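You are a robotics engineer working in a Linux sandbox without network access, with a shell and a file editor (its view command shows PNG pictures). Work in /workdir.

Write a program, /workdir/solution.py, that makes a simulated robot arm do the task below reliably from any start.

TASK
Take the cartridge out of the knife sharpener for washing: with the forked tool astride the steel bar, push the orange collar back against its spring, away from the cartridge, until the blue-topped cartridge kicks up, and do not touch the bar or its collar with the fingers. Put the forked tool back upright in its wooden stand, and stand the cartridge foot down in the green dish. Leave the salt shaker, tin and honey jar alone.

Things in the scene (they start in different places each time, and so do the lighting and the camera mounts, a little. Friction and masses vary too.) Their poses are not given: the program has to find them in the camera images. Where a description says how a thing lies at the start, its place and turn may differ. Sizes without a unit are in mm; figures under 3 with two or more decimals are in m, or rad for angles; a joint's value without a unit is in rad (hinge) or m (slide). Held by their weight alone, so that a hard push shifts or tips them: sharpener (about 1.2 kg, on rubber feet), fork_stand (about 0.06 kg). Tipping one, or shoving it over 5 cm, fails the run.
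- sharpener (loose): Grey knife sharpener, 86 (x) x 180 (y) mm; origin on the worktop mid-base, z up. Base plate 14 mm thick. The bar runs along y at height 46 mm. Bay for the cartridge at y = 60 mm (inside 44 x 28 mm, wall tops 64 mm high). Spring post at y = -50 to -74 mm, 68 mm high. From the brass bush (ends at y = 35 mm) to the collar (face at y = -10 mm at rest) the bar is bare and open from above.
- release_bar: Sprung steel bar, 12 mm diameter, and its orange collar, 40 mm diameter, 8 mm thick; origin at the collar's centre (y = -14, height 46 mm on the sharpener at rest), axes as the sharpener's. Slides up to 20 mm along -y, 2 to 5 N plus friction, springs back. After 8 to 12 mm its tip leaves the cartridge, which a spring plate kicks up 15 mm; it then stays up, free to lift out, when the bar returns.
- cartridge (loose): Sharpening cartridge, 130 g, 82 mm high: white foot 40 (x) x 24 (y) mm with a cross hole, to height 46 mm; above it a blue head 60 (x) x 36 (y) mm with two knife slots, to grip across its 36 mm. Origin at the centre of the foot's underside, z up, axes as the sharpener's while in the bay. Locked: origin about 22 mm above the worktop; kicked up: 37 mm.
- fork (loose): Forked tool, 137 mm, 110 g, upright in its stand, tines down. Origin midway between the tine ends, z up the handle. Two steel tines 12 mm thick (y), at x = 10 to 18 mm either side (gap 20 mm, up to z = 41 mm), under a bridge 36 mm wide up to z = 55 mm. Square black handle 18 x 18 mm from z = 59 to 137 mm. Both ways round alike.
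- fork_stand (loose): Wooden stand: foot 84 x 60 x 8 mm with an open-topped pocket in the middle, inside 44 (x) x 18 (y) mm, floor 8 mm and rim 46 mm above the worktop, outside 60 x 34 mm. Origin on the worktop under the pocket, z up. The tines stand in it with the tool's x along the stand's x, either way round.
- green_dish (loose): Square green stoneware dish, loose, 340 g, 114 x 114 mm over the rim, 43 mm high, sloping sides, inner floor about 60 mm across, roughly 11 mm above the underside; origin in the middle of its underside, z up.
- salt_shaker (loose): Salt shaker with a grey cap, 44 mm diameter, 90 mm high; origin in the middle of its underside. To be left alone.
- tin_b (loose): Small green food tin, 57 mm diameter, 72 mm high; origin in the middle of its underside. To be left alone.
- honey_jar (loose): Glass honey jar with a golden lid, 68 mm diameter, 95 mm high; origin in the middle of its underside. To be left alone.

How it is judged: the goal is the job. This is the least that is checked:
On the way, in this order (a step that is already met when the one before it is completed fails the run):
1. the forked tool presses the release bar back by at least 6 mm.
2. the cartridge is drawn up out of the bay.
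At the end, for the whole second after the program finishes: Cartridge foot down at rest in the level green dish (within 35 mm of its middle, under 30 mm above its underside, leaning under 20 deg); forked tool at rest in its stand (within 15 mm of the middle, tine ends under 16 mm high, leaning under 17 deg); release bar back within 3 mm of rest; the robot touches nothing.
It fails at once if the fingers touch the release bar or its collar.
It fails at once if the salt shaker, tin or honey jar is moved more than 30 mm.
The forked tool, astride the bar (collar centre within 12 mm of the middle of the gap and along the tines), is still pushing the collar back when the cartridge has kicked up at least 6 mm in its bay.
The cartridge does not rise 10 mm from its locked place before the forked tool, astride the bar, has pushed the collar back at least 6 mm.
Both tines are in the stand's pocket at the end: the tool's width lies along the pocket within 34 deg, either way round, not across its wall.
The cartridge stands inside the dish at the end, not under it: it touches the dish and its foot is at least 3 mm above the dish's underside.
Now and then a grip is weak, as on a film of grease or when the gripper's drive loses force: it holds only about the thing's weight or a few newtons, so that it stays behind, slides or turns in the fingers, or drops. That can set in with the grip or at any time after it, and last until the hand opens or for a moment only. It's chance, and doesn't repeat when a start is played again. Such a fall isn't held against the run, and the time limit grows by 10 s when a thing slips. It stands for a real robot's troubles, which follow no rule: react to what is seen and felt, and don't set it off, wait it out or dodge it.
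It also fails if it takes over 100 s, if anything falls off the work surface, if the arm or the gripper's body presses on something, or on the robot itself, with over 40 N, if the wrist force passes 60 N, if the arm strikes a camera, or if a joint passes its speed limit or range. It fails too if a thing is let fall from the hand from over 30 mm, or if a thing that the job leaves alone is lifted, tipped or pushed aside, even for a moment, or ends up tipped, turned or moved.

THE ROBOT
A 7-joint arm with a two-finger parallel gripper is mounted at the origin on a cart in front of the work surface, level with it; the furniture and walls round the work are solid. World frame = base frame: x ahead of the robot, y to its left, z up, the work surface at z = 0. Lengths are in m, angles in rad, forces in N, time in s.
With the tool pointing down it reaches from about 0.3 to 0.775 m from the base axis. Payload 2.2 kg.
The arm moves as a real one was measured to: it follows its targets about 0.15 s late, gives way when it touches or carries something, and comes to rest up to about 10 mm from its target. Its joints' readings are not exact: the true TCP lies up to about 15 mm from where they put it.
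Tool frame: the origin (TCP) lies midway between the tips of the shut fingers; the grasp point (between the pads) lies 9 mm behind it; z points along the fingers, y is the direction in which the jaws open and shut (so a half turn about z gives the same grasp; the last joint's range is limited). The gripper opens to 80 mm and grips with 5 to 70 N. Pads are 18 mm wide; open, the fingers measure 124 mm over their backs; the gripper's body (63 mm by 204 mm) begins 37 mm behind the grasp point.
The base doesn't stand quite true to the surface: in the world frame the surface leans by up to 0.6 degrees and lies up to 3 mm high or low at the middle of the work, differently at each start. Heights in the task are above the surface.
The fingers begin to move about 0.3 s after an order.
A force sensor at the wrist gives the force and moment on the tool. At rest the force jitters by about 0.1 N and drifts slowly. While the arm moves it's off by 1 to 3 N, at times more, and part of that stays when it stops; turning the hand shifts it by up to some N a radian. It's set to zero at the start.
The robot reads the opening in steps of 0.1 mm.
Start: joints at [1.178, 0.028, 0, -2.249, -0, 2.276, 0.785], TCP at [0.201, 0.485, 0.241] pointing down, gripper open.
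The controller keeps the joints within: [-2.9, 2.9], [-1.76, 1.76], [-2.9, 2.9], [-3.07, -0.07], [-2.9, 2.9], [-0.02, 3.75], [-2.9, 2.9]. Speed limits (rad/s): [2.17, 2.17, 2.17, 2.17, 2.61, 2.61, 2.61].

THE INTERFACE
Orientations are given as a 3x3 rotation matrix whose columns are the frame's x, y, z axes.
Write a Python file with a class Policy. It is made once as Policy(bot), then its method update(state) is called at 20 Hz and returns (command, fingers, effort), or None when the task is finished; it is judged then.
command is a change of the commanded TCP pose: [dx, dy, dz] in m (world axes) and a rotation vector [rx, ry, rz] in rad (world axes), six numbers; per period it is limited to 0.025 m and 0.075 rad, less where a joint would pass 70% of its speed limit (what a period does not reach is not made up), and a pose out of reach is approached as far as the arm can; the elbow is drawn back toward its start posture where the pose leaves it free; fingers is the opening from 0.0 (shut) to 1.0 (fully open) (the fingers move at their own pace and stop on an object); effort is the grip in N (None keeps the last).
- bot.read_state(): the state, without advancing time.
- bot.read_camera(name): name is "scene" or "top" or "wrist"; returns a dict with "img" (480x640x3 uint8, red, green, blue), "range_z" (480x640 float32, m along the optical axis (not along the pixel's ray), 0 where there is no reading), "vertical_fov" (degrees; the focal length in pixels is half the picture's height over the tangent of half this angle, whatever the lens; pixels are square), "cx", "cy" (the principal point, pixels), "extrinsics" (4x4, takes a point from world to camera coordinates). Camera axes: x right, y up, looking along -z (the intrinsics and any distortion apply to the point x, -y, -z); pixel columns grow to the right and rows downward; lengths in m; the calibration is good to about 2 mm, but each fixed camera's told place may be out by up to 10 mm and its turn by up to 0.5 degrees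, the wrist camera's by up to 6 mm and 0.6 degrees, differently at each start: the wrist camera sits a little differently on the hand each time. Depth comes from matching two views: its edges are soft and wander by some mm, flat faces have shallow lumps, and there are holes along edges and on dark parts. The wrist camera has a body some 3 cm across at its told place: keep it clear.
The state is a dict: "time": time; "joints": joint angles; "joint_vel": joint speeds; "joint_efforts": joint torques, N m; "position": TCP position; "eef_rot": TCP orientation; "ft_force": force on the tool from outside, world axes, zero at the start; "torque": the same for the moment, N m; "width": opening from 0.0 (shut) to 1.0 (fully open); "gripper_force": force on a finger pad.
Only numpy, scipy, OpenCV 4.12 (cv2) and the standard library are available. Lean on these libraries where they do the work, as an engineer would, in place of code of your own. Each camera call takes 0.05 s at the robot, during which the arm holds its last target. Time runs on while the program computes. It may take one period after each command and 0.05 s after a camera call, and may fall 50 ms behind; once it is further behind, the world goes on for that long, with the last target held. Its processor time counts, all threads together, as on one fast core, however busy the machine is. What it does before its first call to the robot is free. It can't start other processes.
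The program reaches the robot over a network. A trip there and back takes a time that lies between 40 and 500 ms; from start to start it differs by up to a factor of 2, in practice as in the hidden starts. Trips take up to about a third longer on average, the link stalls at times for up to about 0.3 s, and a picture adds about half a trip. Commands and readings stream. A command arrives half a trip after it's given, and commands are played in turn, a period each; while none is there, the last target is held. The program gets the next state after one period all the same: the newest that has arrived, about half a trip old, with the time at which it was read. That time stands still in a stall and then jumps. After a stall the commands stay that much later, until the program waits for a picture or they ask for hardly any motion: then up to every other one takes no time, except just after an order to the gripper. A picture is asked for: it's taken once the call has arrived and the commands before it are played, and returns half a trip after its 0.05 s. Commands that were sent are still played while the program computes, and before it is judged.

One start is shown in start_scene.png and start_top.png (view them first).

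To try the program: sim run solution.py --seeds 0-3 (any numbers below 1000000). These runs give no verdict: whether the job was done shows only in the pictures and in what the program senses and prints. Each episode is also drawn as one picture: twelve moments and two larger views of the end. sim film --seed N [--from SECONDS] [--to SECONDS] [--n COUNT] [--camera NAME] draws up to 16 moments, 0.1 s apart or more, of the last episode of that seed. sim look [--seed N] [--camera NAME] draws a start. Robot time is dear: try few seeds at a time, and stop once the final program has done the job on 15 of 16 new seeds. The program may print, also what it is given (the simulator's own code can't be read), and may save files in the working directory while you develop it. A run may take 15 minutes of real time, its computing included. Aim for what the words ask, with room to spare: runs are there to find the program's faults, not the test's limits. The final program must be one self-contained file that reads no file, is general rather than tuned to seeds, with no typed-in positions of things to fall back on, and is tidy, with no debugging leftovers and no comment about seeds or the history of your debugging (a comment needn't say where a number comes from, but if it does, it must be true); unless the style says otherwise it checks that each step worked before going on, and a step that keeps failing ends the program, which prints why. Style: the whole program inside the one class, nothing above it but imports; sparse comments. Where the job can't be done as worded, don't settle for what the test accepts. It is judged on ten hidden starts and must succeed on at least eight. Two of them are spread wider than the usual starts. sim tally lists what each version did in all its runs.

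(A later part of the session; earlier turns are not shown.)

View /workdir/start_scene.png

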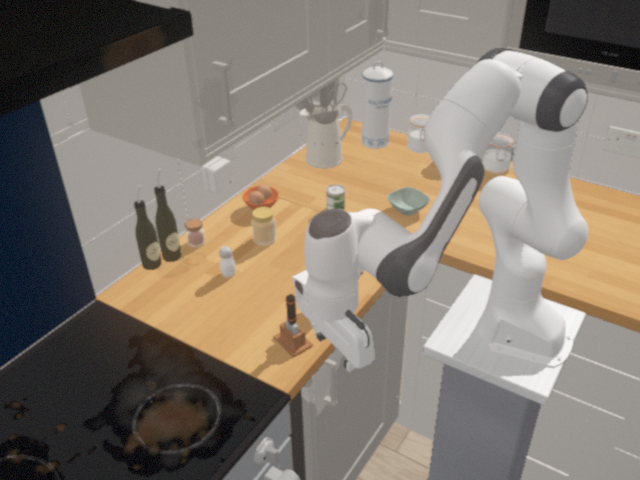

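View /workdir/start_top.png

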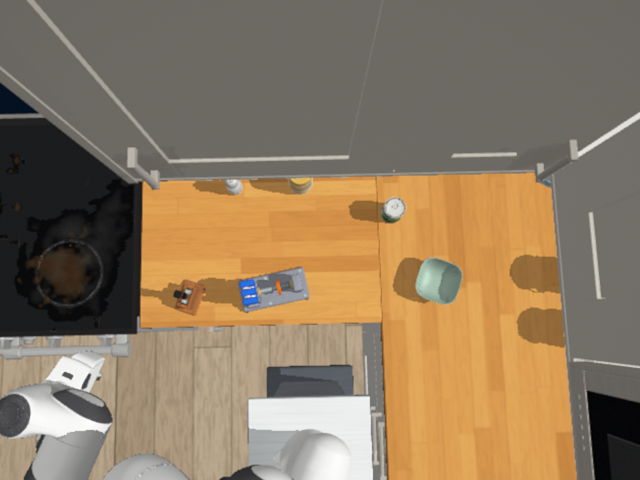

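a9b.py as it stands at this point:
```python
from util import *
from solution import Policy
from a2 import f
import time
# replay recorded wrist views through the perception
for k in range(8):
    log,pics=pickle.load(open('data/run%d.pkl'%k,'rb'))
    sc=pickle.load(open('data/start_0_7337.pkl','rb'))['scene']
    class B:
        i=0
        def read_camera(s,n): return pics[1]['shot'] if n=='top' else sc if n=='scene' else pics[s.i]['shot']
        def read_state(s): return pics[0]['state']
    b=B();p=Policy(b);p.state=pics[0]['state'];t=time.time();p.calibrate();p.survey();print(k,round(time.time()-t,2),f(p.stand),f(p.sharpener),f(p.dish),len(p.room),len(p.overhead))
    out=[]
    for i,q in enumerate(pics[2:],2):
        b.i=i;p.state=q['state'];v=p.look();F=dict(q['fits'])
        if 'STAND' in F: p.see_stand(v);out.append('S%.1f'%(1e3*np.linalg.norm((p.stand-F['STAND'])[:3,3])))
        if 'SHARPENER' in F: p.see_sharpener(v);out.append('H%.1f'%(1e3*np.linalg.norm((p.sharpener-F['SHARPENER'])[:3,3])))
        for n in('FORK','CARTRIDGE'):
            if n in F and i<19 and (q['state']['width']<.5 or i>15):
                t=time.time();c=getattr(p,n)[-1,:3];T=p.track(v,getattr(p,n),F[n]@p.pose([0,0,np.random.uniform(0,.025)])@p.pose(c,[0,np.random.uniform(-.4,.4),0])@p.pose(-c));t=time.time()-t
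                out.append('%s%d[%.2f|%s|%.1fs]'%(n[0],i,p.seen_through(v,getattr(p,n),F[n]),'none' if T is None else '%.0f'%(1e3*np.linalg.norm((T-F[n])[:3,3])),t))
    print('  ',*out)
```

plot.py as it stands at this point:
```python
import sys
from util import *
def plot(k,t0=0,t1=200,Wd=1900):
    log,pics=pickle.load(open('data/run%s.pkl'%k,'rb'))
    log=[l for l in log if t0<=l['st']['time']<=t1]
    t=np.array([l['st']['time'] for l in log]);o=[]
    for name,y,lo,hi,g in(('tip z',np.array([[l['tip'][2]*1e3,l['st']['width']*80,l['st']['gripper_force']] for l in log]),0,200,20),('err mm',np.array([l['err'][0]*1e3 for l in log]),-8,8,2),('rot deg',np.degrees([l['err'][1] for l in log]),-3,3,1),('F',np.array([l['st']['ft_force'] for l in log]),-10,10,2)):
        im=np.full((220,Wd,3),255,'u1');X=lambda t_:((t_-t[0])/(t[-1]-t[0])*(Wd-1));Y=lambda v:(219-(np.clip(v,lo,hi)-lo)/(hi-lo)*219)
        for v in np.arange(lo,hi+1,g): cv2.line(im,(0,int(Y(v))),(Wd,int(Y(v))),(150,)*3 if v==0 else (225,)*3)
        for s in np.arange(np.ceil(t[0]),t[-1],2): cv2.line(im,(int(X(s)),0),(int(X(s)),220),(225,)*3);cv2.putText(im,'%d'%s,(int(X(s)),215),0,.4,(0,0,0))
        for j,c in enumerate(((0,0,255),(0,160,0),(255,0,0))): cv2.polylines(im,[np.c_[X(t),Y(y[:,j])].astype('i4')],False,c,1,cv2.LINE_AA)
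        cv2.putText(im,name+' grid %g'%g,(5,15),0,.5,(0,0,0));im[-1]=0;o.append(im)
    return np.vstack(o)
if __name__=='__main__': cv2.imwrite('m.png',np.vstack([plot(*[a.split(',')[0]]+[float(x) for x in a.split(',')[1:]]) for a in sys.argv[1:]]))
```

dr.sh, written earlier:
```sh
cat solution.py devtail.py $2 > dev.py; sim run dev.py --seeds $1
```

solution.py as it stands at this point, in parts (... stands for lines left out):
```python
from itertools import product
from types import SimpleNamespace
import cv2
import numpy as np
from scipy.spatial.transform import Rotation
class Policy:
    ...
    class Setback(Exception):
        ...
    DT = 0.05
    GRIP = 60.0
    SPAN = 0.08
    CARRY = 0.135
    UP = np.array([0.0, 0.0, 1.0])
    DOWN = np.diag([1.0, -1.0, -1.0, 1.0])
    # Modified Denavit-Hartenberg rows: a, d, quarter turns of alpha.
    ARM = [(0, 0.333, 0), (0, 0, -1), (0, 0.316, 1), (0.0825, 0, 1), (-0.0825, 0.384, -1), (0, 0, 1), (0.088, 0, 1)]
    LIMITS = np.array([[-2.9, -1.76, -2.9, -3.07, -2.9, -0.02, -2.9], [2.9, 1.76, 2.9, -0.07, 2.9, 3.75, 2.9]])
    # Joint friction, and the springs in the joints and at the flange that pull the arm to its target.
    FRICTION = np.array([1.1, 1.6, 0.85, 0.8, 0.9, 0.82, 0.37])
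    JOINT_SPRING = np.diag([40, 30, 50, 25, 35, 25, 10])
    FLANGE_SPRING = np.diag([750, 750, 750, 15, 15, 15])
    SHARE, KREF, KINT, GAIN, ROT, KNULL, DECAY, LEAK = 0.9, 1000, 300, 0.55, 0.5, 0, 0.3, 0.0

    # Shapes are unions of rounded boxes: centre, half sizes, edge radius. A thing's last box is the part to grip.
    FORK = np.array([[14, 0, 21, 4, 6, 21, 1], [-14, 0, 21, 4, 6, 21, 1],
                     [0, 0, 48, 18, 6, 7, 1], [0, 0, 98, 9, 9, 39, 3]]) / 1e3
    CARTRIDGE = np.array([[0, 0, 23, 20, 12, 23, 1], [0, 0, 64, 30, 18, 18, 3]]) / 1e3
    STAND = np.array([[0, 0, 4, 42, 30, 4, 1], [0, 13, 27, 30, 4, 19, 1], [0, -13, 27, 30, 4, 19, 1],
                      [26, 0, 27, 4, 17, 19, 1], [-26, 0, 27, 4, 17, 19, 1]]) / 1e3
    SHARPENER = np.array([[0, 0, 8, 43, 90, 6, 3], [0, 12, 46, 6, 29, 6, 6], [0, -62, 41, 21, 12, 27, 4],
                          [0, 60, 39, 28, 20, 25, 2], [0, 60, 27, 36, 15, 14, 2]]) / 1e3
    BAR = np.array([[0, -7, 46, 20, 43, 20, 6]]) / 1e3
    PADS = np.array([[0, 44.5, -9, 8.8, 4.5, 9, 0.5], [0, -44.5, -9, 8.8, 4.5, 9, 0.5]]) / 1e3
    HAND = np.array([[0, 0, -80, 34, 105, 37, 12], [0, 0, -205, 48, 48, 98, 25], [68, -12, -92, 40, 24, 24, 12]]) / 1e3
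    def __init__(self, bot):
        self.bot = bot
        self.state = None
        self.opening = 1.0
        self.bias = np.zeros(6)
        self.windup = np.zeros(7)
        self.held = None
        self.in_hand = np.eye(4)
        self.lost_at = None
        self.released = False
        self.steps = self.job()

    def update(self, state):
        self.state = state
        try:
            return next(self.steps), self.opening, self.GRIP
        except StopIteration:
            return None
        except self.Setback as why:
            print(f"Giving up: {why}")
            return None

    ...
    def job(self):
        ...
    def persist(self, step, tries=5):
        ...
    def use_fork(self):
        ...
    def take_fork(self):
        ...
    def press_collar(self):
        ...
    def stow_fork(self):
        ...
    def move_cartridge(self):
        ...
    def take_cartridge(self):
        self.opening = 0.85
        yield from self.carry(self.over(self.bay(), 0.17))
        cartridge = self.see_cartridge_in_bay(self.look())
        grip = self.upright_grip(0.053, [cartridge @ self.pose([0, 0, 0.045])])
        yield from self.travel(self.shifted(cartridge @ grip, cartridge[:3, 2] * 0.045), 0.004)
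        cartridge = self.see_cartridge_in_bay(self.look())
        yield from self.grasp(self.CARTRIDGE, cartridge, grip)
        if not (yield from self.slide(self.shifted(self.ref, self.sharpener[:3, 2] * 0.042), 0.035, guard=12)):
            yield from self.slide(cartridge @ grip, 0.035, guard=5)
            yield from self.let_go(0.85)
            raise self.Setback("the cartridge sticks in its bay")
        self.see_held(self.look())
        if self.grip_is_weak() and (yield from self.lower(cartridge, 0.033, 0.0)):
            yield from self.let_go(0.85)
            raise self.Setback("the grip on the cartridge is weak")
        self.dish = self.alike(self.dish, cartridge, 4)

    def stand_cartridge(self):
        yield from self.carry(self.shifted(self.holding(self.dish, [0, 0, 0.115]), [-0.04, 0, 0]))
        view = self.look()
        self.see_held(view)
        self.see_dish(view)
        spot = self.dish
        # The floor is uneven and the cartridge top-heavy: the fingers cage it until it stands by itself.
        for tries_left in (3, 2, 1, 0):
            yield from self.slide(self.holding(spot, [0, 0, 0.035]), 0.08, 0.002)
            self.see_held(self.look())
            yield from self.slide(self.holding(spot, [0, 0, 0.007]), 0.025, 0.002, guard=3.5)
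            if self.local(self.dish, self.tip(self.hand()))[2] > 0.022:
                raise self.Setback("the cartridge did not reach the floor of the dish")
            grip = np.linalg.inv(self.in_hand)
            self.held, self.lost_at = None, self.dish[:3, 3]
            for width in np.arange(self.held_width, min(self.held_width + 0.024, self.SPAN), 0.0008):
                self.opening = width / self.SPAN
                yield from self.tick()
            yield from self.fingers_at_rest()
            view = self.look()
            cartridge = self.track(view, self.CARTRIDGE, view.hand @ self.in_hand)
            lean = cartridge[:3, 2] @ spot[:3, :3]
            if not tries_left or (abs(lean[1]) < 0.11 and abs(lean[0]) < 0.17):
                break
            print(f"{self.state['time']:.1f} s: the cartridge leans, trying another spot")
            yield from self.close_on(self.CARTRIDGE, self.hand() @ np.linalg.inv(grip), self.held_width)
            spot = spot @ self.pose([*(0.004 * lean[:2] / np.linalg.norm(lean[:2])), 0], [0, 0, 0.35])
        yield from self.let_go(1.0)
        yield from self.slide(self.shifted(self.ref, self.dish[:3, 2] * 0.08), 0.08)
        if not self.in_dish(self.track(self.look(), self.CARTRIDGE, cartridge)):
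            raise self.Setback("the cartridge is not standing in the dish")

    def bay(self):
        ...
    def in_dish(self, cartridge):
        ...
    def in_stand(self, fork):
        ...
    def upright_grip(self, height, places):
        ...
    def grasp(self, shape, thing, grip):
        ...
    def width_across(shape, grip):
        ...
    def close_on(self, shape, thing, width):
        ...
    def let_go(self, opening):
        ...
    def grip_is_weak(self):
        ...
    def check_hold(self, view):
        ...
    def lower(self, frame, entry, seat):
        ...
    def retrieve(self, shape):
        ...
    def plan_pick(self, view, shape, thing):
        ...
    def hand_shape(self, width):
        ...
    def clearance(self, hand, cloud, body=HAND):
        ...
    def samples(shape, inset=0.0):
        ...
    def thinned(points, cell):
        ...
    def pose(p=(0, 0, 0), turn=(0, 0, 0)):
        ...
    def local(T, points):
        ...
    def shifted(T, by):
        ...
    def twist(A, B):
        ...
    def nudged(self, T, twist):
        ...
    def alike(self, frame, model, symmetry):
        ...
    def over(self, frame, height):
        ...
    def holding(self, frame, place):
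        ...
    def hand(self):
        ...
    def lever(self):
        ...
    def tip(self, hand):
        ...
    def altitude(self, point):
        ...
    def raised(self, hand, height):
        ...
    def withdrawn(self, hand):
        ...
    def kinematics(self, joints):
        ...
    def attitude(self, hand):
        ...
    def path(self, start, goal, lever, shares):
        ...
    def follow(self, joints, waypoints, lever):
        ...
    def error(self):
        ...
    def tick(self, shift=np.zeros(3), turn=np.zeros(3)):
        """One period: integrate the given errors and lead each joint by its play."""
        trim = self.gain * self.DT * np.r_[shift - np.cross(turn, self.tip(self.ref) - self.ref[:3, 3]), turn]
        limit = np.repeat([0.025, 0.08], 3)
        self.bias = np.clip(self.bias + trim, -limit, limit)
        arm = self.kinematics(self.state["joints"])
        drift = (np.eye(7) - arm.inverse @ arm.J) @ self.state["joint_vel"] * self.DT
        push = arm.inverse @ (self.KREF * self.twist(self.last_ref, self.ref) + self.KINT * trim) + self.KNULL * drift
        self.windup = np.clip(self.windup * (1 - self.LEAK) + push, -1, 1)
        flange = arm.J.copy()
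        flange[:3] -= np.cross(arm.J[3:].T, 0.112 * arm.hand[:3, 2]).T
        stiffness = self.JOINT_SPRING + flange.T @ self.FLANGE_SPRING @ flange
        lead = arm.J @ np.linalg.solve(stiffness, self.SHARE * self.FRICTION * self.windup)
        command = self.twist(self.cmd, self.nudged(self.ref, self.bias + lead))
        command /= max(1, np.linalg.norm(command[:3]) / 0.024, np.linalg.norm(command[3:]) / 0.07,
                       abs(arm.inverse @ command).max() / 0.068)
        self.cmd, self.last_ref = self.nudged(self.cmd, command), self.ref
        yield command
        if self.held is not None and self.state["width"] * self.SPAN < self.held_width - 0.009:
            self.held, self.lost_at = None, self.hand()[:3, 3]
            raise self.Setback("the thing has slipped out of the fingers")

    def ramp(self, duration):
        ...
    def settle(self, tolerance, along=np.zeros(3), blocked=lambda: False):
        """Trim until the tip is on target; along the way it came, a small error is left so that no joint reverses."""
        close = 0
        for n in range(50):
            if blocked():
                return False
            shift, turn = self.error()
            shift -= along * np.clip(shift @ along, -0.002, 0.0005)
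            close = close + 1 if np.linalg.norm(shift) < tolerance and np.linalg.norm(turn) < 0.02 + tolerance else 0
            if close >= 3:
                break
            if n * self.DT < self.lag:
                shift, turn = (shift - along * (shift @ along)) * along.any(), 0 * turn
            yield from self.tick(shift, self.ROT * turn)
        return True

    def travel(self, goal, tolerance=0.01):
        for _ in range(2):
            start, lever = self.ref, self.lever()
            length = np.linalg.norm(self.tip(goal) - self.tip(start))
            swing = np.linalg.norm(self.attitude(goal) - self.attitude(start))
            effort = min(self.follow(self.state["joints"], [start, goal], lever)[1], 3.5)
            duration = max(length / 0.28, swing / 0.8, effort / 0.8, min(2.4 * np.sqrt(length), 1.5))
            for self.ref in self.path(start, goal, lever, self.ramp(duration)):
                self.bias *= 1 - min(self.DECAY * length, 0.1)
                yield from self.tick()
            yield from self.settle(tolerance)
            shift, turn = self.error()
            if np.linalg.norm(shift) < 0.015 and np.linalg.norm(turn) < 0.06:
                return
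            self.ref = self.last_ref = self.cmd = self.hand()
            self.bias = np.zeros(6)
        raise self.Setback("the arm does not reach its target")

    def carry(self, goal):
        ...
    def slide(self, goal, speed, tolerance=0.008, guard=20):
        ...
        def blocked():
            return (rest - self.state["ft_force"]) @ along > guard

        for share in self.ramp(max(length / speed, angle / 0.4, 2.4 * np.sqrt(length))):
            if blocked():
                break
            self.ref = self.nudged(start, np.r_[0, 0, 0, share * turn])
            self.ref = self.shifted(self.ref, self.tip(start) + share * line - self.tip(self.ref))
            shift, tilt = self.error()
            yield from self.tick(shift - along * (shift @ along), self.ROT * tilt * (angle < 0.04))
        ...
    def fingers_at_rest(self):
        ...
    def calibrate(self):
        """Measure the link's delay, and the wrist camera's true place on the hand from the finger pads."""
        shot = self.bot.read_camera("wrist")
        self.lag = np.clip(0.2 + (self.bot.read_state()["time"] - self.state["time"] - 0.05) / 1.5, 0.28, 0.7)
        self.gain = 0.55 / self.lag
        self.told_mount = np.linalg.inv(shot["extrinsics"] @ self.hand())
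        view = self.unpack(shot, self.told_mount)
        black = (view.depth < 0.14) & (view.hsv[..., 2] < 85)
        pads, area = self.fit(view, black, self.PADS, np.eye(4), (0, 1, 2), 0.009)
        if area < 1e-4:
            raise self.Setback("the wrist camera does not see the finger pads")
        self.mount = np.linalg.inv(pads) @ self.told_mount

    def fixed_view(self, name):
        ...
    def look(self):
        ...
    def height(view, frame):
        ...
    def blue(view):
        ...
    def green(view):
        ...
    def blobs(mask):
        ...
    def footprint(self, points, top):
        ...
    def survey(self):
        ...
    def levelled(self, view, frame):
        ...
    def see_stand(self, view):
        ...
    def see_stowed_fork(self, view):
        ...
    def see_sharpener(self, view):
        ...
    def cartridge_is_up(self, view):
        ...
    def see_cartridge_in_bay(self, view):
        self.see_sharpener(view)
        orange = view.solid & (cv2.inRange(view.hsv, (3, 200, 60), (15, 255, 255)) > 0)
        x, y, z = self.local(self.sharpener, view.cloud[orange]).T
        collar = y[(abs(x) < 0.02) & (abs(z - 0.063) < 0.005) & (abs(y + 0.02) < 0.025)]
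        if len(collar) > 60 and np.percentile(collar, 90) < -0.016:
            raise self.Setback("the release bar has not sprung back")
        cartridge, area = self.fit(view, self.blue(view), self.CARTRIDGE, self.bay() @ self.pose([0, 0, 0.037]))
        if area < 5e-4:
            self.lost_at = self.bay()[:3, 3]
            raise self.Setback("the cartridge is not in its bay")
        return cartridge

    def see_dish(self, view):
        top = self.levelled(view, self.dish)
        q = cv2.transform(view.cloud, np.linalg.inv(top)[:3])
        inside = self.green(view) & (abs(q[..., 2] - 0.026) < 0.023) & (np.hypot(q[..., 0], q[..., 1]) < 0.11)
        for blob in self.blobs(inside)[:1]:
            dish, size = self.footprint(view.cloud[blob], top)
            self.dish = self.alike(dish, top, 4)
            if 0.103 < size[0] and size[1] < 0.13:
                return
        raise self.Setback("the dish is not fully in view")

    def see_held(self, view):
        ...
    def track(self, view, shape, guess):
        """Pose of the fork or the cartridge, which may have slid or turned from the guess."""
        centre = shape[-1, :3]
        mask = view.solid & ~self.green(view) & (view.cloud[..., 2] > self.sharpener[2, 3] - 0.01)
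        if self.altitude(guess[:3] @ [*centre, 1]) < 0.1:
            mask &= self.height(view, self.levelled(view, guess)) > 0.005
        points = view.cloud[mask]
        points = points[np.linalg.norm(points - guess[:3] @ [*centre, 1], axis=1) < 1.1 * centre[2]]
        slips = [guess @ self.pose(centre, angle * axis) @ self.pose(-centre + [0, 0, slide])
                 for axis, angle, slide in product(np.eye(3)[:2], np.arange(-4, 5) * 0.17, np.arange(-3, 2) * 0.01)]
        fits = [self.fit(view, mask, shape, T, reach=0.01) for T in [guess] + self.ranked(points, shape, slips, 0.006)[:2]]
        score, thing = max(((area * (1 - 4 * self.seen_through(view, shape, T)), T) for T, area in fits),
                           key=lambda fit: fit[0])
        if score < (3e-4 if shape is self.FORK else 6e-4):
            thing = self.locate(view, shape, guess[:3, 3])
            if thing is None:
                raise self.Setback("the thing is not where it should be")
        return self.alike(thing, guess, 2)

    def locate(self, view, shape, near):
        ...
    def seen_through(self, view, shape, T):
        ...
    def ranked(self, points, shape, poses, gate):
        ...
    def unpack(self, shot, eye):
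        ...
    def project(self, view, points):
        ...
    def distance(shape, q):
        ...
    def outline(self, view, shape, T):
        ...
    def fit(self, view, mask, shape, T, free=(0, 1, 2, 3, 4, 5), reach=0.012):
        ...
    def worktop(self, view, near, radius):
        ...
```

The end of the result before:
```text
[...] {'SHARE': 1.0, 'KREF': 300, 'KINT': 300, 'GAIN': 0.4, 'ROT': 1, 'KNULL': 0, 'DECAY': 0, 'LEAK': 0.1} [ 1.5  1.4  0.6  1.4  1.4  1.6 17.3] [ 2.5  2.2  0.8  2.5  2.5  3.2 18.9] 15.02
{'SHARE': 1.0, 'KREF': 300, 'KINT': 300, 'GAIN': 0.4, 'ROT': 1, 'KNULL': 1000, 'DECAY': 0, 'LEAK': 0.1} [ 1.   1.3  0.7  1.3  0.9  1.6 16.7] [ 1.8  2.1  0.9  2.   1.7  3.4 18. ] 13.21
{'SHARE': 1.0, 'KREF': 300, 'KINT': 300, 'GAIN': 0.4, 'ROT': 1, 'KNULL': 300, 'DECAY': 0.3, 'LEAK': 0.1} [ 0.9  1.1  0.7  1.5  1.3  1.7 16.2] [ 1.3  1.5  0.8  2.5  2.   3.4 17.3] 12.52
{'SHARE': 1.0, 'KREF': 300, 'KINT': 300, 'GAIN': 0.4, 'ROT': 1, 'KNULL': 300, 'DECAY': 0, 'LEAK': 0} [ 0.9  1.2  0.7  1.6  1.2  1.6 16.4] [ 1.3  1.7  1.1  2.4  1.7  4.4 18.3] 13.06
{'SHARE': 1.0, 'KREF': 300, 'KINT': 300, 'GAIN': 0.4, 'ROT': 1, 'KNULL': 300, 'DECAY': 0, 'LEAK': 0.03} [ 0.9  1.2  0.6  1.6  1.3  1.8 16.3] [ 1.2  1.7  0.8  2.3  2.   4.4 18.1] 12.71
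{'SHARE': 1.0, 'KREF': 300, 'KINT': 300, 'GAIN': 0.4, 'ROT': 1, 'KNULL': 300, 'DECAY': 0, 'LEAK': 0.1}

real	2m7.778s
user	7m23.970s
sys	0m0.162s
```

```bash
cd /workdir; head -22 data/run9.txt; python3 - <<'E'
s=open('solution.py').read()
s=s.replace("    SHARE, KREF, KINT, GAIN, ROT, KNULL, DECAY, LEAK = 0.9, 1000, 300, 0.55, 0.5, 0, 0.3, 0.0\n","")
a=s[s.index('    def tick'):s.index('        command /= max')]
s=s.replace(a,'''    def friction_lead(self, arm, motion):
        """Offset of the target at which the springs just overcome the friction of the joints that are to move."""
        elbow = (np.eye(7) - arm.inverse @ arm.J) @ self.state["joint_vel"] * self.DT
        self.windup = np.clip(0.9 * self.windup + 300 * (arm.inverse @ motion + elbow), -1, 1)
        flange = arm.J.copy()
        flange[:3] -= np.cross(arm.J[3:].T, 0.112 * arm.hand[:3, 2]).T
        stiffness = self.JOINT_SPRING + flange.T @ self.FLANGE_SPRING @ flange
        return arm.J @ np.linalg.solve(stiffness, self.FRICTION * self.windup)

    def tick(self, shift=np.zeros(3), turn=np.zeros(3)):
        """One period toward the reference, integrating the given errors of the tip."""
        trim = self.gain * self.DT * np.r_[shift - np.cross(turn, self.tip(self.ref) - self.ref[:3, 3]), turn]
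        limit = np.repeat([0.025, 0.08], 3)
        self.bias = np.clip(self.bias + trim, -limit, limit)
        arm = self.kinematics(self.state["joints"])
        lead = self.friction_lead(arm, self.twist(self.last_ref, self.ref) + trim)
        command = self.twist(self.cmd, self.nudged(self.ref, self.bias + lead))
''').replace("self.ROT * turn","turn").replace("self.ROT * tilt","tilt").replace("                self.bias *= 1 - min(self.DECAY * length, 0.1)\n","                self.bias *= 1 - min(0.3 * length, 0.1)\n").replace("0.55 / self.lag","0.42 / self.lag")
a=s[s.index('        slips = [guess'):s.index('        if score < (3e-4')]
s=s.replace(a,'''        turns = [self.pose(centre, angle * axis) @ self.pose(-centre)
                 for axis, angle in product(np.eye(3)[:2], np.arange(-6, 7) * 0.12)]
        slides = [self.pose([0, 0, z]) for z in np.arange(-8, 5) * 0.004]
        score, thing = -np.inf, guess
        for slips in ([np.eye(4)], turns, slides):
            T = self.ranked(points, shape, [thing @ slip for slip in slips], 0.006)[0]
            T, area = self.fit(view, mask, shape, T, reach=0.01)
            area *= 1 - 4 * self.seen_through(view, shape, T)
            if area > score:
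                score, thing = area, T
''')
a=s[s.index('        orange = view.solid'):s.index('        cartridge, area = self.fit(view, self.blue(view)')]
s=s.replace(a,'')
s=s.replace('''    def see_dish(self''','''    def bar_is_stuck(self, view):
        orange = view.solid & (cv2.inRange(view.hsv, (3, 200, 60), (15, 255, 255)) > 0)
        x, y, z = self.local(self.sharpener, view.cloud[orange]).T
        collar = y[(abs(x) < 0.02) & (abs(z - 0.063) < 0.005) & (abs(y + 0.02) < 0.025)]
        return len(collar) > 60 and np.percentile(collar, 90) < -0.0155

    def see_dish(self''')
s=s.replace('''        self.see_held(self.look())
        if self.grip_is_weak() and (yield from self.lower(cartridge, 0.033, 0.0)):
            yield from self.let_go(0.85)
            raise self.Setback("the grip on the cartridge is weak")
        self.dish = self.alike(self.dish, cartridge, 4)
''','''        self.dish = self.alike(self.dish, cartridge, 4)
        view = self.look()
        self.see_held(view)
        if self.bar_is_stuck(view):
            print("The release bar has not sprung back; the cartridge is in the hand, so it is set down all the same")
''')
open('solution.py','w').write(s)
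E
python3 a9b.py | grep -v '^[0-9]' | sed 's/[SH]0\.[0-9] //g'; bash dr.sh 7-8 | grep -v drawn; grep -h -A30 dish data/run1[01].txt; python3 plot.py 10 11
```

View /workdir/m.png

```text
  0.0 PADS [-0.9, -1.8, -1.5, 0.0, 0.0, 0.0]
  4.4 travel 4.4s tip [ 477. -237.  190.] err [-1.8  0.4  2.8] [ 0.5  0.9 -0.3] q [-0.01  0.15 -0.45 -2.27  0.09  2.42  0.26]
  4.4   pic 3 STAND [484.6, -235.2, 6.4, -1.4, -0.6, -10.8]
  4.4   pic 3 FORK [484.3, -235.0, 14.4, -1.5, -0.5, -10.8] seat [-0.2, -0.1, 8.0, -0.1, 0.1, 0.0]
  6.0 travel 1.6s tip [ 483. -231.  170.] err [-2.8  1.9 -1.1] [-0.5 -0.2  0.3] q [-0.15  0.19 -0.29 -2.26  0.06  2.45  0.5 ]
  6.0   pic 4 STAND [484.4, -235.0, 6.5, -1.4, -0.6, -10.6]
  6.0   pic 4 FORK [484.8, -235.0, 14.4, -1.5, -0.8, -10.6] seat [0.4, -0.1, 7.9, -0.1, -0.2, 0.0]
  7.9 slide 1.9s True tip [ 484. -232.  127.] err [ 0.8 -0.4  2.6] [-0.2 -0.4 -0.3] F [-0.7  2.1 -0.5]
 10.8 slide 2.9s True tip [ 484. -232.  115.] err [-1.  -0.9  1.8] [-0. -0. -0.] F [-0.6  2.5 -0. ]
 13.2 slide 1.4s True tip [ 485. -234.   68.] err [-3.7  1.6  4.1] [0.2 0.6 0.2] F [-0.3  2.5 -1.1]
 13.2   pic 5 FORK [486.8, -233.5, 65.8, -1.0, -1.2, -10.0] moved [-0.3, 1.3, 0.0, 0.6, 0.1, 0.8]
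 13.2   in_hand [-0.1, 1.3, -99.2, 0.6, 0.0, 0.8] gf 59.6 w 17.5
 14.1 slide 0.9s True tip [ 484. -232.  125.] err [-5.   1.7 22.1] [0.1 0.6 0.2] F [-0.7  3.  -0.8]
 15.6 travel 1.5s tip [516.  -2. 125.] err [ 4.5 -4.1  4.4] [-0.  -0.2  0.3] q [-0.17  0.03  0.17 -2.31 -0.02  2.33  0.68]
 15.6   pic 6 SHARPENER [544.1, -16.9, 7.1, -1.3, -0.9, 13.1]
 15.6   pic 6 FORK [511.5, -0.5, 116.6, -1.3, 0.5, 8.7] moved [-0.2, -2.4, -4.2, -1.4, 0.1, 1.0]
 15.6   in_hand [-0.2, -1.1, -103.4, -0.8, 0.1, 1.7] gf 60.0 w 17.5
 17.1 slide 1.6s True tip [540.  -4.  79.] err [-1.2 -0.5  1.1] [-0.3 -0.  -0.1] F [-0.4  2.2 -1.3]
 17.1   pic 7 SHARPENER [543.6, -16.2, 6.7, -1.3, -1.0, 13.2]
 17.1   pic 7 FORK [542.1, -2.6, 77.9, -0.9, -1.1, 13.5] moved [0.1, 0.1, -0.1, 0.1, -0.1, 0.2]
 17.1   in_hand [-0.1, -1.0, -103.5, -0.7, 0.1, 1.9] gf 60.0 w 17.5
 21.0 slide 3.9s True tip [540.  -3.  64.] err [0.2 0.4 2.5] [ 0.3 -0.1 -0.1] F [-1.   1.9 -0.8]
   F4[0.00|0|0.1s] F5[0.00|0|0.1s] F6[0.00|0|0.1s] F8[0.00|0|0.4s] F9[0.00|0|0.1s] C13[0.00|0|0.1s] C14[0.00|0|0.1s] C15[0.00|0|0.1s] C16[0.00|0|0.1s]
   F4[0.00|0|0.2s] F5[0.00|0|0.2s] F6[0.00|0|0.2s] F8[0.00|0|0.2s] F9[0.00|0|0.2s] C13[0.00|0|0.2s] C14[0.00|0|0.6s] C15[0.00|0|0.2s] C16[0.00|0|0.1s]
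   F4[0.00|0|0.1s] F5[0.00|0|0.1s] F6[0.00|0|0.1s] F8[0.00|0|0.1s] F9[0.00|0|0.1s] C13[0.00|0|0.1s] C14[0.00|0|0.1s] C15[0.00|0|0.1s] C16[0.01|0|0.1s]
   F4[0.00|0|0.1s] F5[0.00|0|0.1s] F6[0.00|0|0.1s] F8[0.00|0|0.2s] F9[0.00|0|0.2s] C13[0.00|0|0.2s] C14[0.00|0|0.1s] C15[0.00|0|0.1s] C16[0.00|0|0.1s]
   F4[0.00|0|0.2s] F5[0.00|0|0.2s] F6[0.00|0|0.2s] F8[0.00|0|0.2s] F9[0.00|0|0.2s] C13[0.00|0|0.1s] C14[0.00|0|0.2s] C15[0.00|0|0.2s] C16[0.00|0|0.5s]
   F4[0.00|1|0.6s] F6[0.00|0|0.2s] F7[0.00|0|0.2s] F8[0.00|0|0.2s] F10[0.00|0|0.2s] F11[0.00|0|0.2s] C15[0.00|0|0.2s] C16[0.00|0|0.1s] C17[0.00|0|0.2s] C18[0.01|0|0.2s]
   F4[0.00|0|0.2s] F5[0.00|0|0.1s] F6[0.00|0|0.1s] F8[0.00|0|0.1s] F9[0.00|0|0.1s] F10[0.00|0|1.1s] F11[0.00|0|0.1s] C15[0.00|0|0.1s] C16[0.00|0|0.1s] C17[0.00|0|0.1s] C18[0.00|0|0.1s]
   F4[0.00|0|0.1s] F5[0.00|0|0.1s] F6[0.00|0|0.2s] F8[0.00|0|0.2s] F9[0.00|0|0.2s] F10[0.00|1|0.2s] F11[0.00|0|0.1s] C15[0.00|0|0.1s] C16[0.00|0|0.1s] C17[0.00|0|0.1s] C18[0.27|12|0.1s] H0.0
seed 7: ran (48.94 s, 1.02 s of it while the program computed)
  peaks (forces smoothed over 0.04 s; joint_speed as a share of its limit): {'wrist_N': 4.06, 'joint_speed': 0.4}
  printed:
    Done at 47.4 s
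    saved run 10 lag 0.28
seed 8: ran (48.48 s, 1.64 s of it while the program computed)
  peaks (forces smoothed over 0.04 s; joint_speed as a share of its limit): {'wrist_N': 4.54, 'joint_speed': 0.29}
  printed:
    Done at 46.8 s
    saved run 11 lag 0.28
2 run
 39.5   dish [416.3, -373.8, 5.0, -0.4, -0.6, -43.6]
 41.2 slide 1.7s True tip [ 416. -373.   40.] err [-0.4  1.5  2.3] [ 0.3 -0.3  0.6] F [-0.4 -1.5 -1.5]
 41.2   pic 16 CARTRIDGE [417.1, -375.8, 37.3, -0.9, -0.3, -44.2] moved [-0.1, -0.2, -0.0, -0.1, 0.1, 0.0]
 41.2   in_hand [-0.5, 0.8, -53.4, 0.6, -0.0, -0.0] gf 59.9 w 35.5
 42.4 slide 1.2s False tip [ 416. -374.   19.] err [0.  0.1 0. ] [ 0.2  0.1 -0. ] F [-0.6 -1.5  2.4]
 44.7   pic 17 CARTRIDGE [417.4, -373.8, 17.7, -1.4, 1.8, -40.8] moved [0.7, 0.3, 0.8, -1.9, 2.0, 2.8]
 47.4 slide 1.2s True tip [ 415. -373.  152.] err [ 0.8 -0.1 -0.6] [-0.1  0.   0. ] F [-0.5 -1.6  0.7]
 47.4   pic 18 CARTRIDGE [416.3, -376.1, 18.1, -1.8, 1.8, -40.7] moved [0.6, -2.4, 0.4, -0.4, -0.1, 0.1]
 47.4   IN_DISH [1.7, -1.7, 13.1, -2.2, 1.7, 2.9]
--
 38.9   dish [459.6, 298.0, 7.1, -0.4, -1.3, 16.5]
 40.6 slide 1.6s True tip [459. 298.  42.] err [-1.1 -0.2  3.2] [0.1 0.4 0.5] F [-0.5  1.1 -2.1]
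 40.6   pic 16 CARTRIDGE [461.2, 300.0, 38.9, -0.2, -1.7, 16.0] moved [-0.1, 0.4, 0.0, 0.3, 0.0, 0.0]
 40.6   in_hand [0.4, 1.1, -52.8, 0.9, -0.6, 0.1] gf 59.9 w 35.5
 42.2 slide 1.6s False tip [459. 298.  18.] err [-0.7 -0.5  0.2] [-0.   0.2  0.1] F [-0.7  1.7  2.9]
 44.4   pic 17 CARTRIDGE [460.6, 298.7, 17.6, -0.6, -1.3, 16.6] moved [0.2, -0.3, 0.4, -0.3, 0.3, 0.2]
 46.8 slide 1.2s True tip [456. 298. 150.] err [ 1.2  0.6 -0.2] [ 0.1  0.1 -0. ] F [-0.6  1.6  0.4]
 46.8   pic 18 CARTRIDGE [462.4, 297.4, 17.9, -0.8, -1.1, 16.1] moved [1.3, -1.7, 0.3, -0.1, 0.2, -0.5]
 46.8   IN_DISH [2.7, -1.4, 10.7, -0.4, 0.2, -0.4]
```

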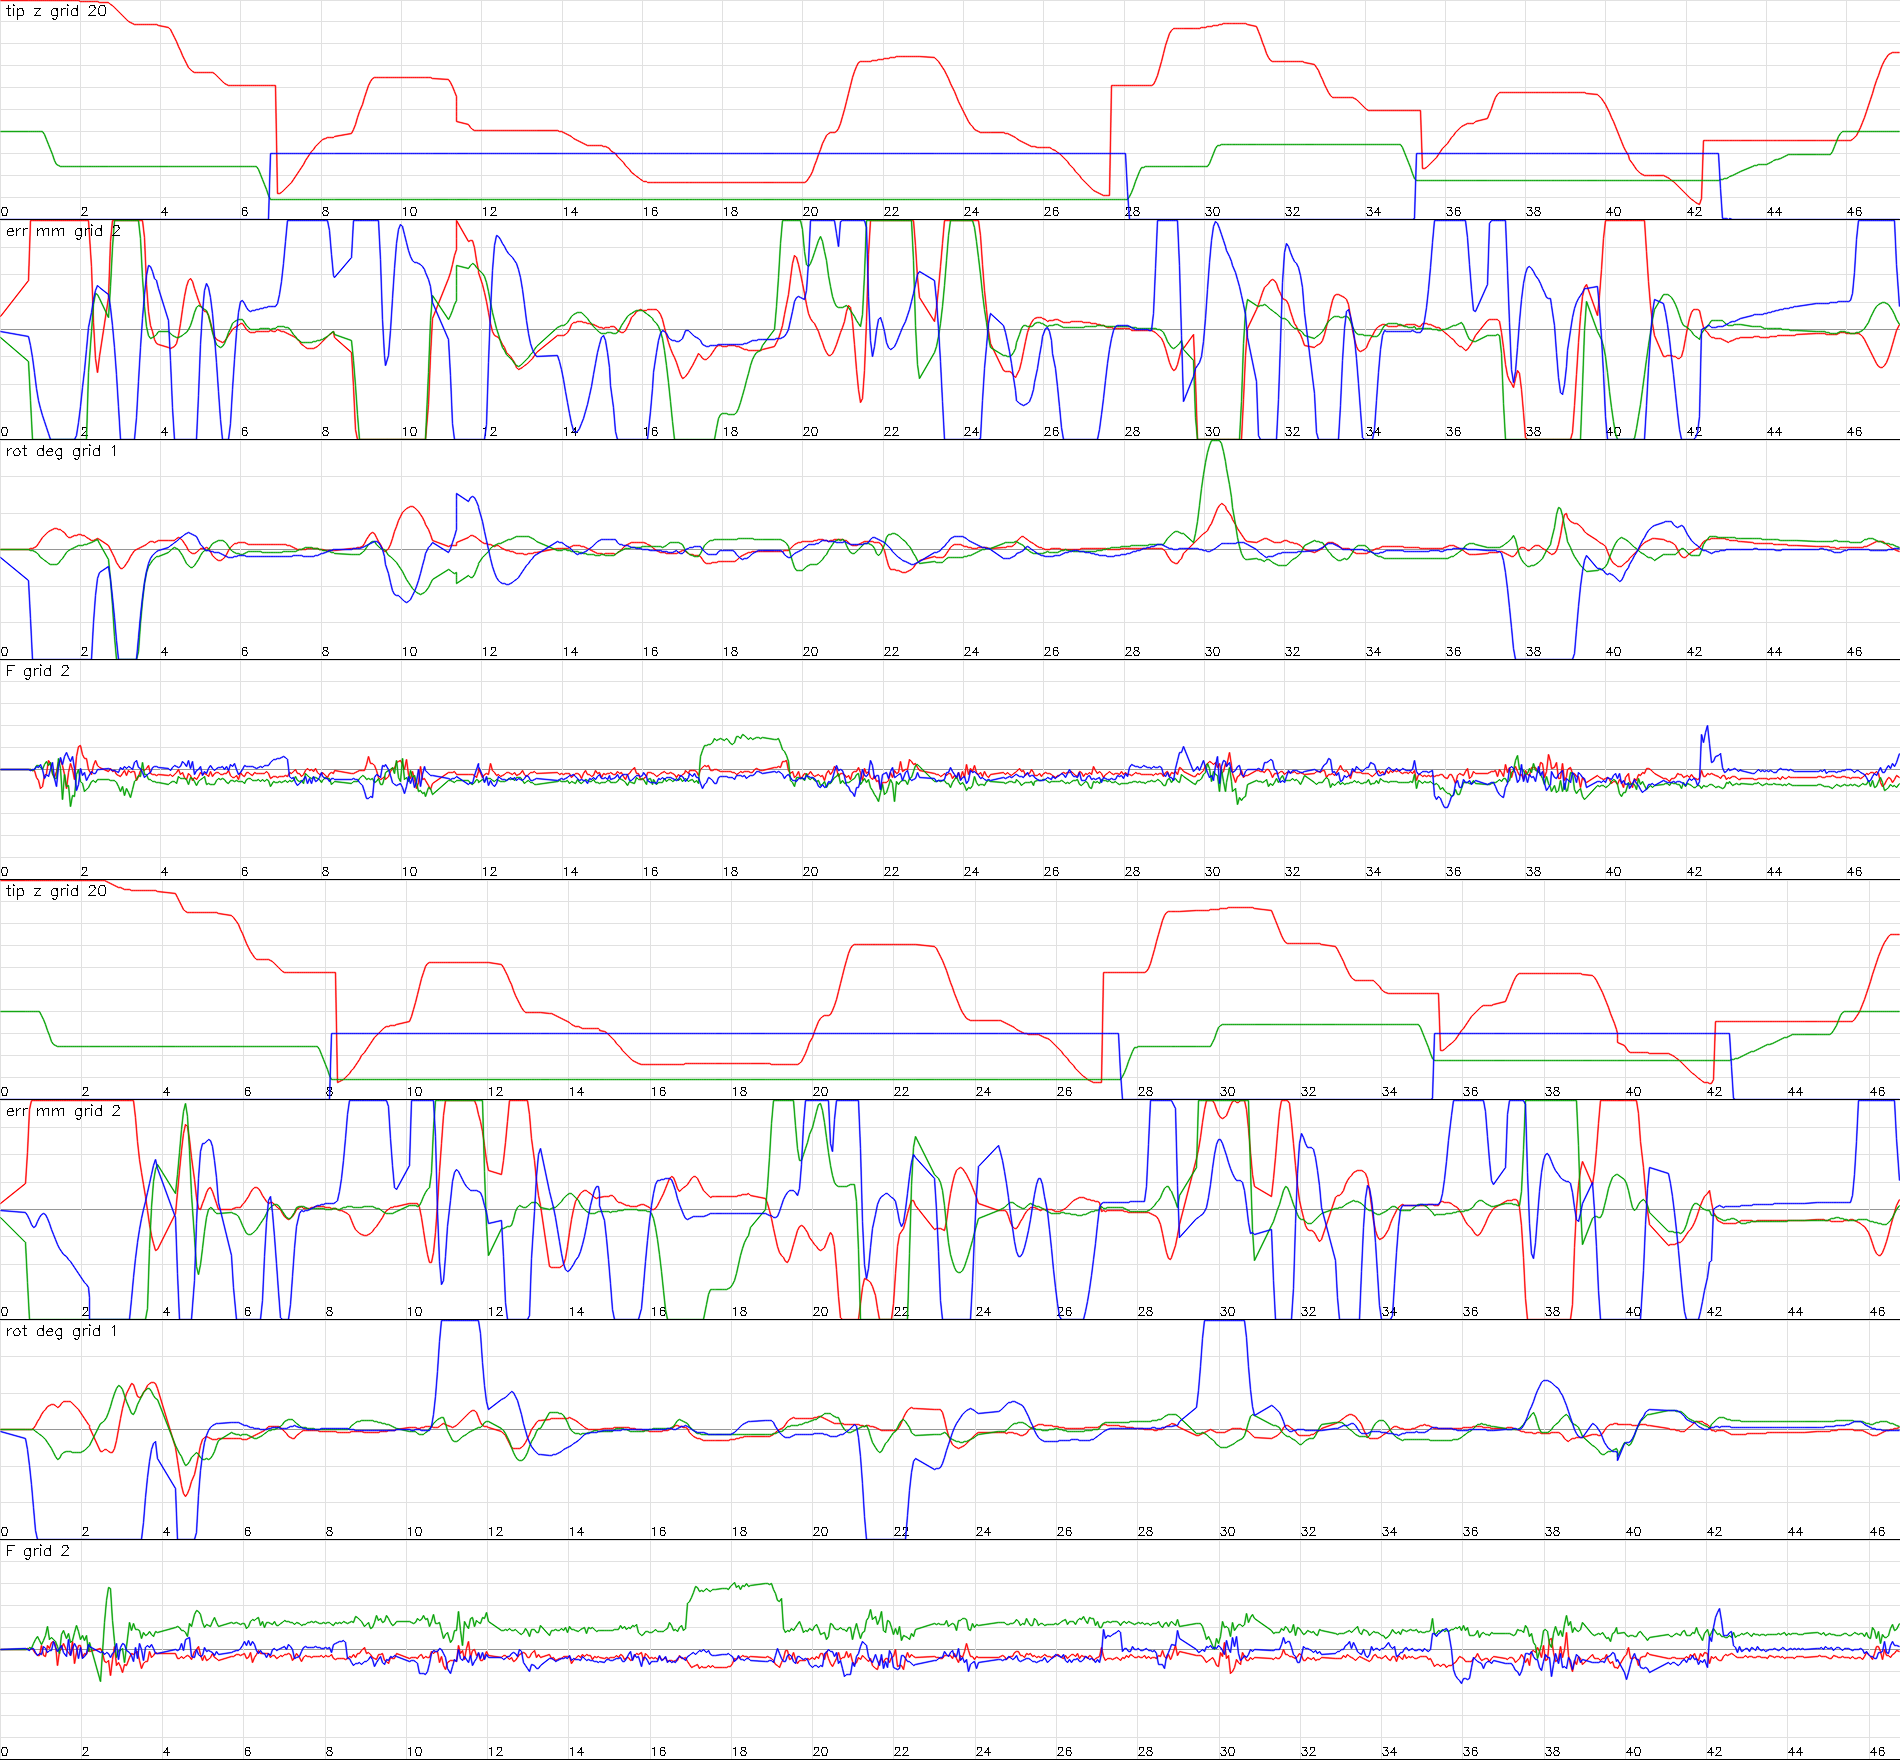

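```bash
cd /workdir; python3 - <<'E'
s=open('solution.py').read()
s=s.replace('''        self.state = state
        try:''','''        self.fresh = self.state is None or state["time"] > self.state["time"]
        self.state = state
        try:''').replace("        self.state = None\n","        self.state = None\n        self.fresh = True\n")
s=s.replace("trim = self.gain * self.DT * np.r_[shift - np.cross(turn, self.tip(self.ref) - self.ref[:3, 3]), turn]","shift = shift - np.cross(turn, self.tip(self.ref) - self.ref[:3, 3])\n        trim = self.gain * self.DT * self.fresh * np.r_[shift, turn]")
open('solution.py','w').write(s)
E
cat > inj.sh <<'E'
# seeds, method, ticks-into-method
cat > inj.py <<F
_Q=Policy
class Policy(_Q):
    n=None
    def $2(s,*a,**k):
        if s.n is None: s.n=0
        return (yield from super().$2(*a,**k))
    def inject(s,r):
        if s.n is not None:
            s.n+=1
            if $3<=s.n<$3+5: return r[0],s.held_width/.08+.08,r[2]
        return r
F
bash dr.sh $1 inj.py | grep -v -e drawn -e ' run$'
E
bash inj.sh 9-11 press_collar 22;  bash inj.sh 12-13 stand_cartridge 20
```

```text
seed 9: ran (32.72 s, 1.88 s of it while the program computed)
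  peaks (forces smoothed over 0.04 s; joint_speed as a share of its limit): {'wrist_N': 2.77, 'joint_speed': 0.36}
  printed:
    11.7 s: the thing has slipped out of the fingers
    23.9 s: the thing is not where it should be
    29.3 s: the thing is not where it should be
    30.3 s: the thing is not where it should be
    31.1 s: the thing is not where it should be
    Giving up: use_fork failed 5 times, last because the thing is not where it should be
    saved run 14 lag 0.28
seed 10: ran (29.67 s, 1.38 s of it while the program computed)
  peaks (forces smoothed over 0.04 s; joint_speed as a share of its limit): {'wrist_N': 2.39, 'joint_speed': 0.64}
  printed:
    11.8 s: the thing has slipped out of the fingers
    22.4 s: the thing is not where it should be
    26.6 s: the thing is not where it should be
    27.3 s: the thing is not where it should be
    28.0 s: the thing is not where it should be
    Giving up: use_fork failed 5 times, last because the thing is not where it should be
    saved run 13 lag 0.28
seed 11: ran (21.87 s, 2.43 s of it while the program computed)
  peaks (forces smoothed over 0.04 s; joint_speed as a share of its limit): {'wrist_N': 1.96, 'joint_speed': 0.37}
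  printed:
    11.8 s: the thing has slipped out of the fingers
    14.2 s: the fallen thing lies where the hand cannot pick it up
    16.6 s: the fallen thing lies where the hand cannot pick it up
    18.2 s: the fallen thing lies where the hand cannot pick it up
    19.8 s: the fallen thing lies where the hand cannot pick it up
    Giving up: use_fork failed 5 times, last because the fallen thing lies where the hand cannot pick it up
    saved run 12 lag 0.28
seed 12: ran (64.95 s, 2.53 s of it while the program computed)
  peaks (forces smoothed over 0.04 s; joint_speed as a share of its limit): {'wrist_N': 4.59, 'joint_speed': 0.35}
  printed:
    40.5 s: the thing has slipped out of the fingers
    Done at 63.0 s
    saved run 15 lag 0.28
seed 13: ran (67.39 s, 1.83 s of it while the program computed)
  peaks (forces smoothed over 0.04 s; joint_speed as a share of its limit): {'wrist_N': 4.11, 'joint_speed': 0.47}
  printed:
    7.8 s: the grip on the fork is weak
    53.0 s: the thing has slipped out of the fingers
    56.8 s: the fallen thing is not in view
    59.8 s: the fallen thing is not in view
    62.6 s: the fallen thing is not in view
    65.7 s: the fallen thing is not in view
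    Giving up: move_cartridge failed 5 times, last because the fallen thing is not in view
    saved run 16 lag 0.28
```

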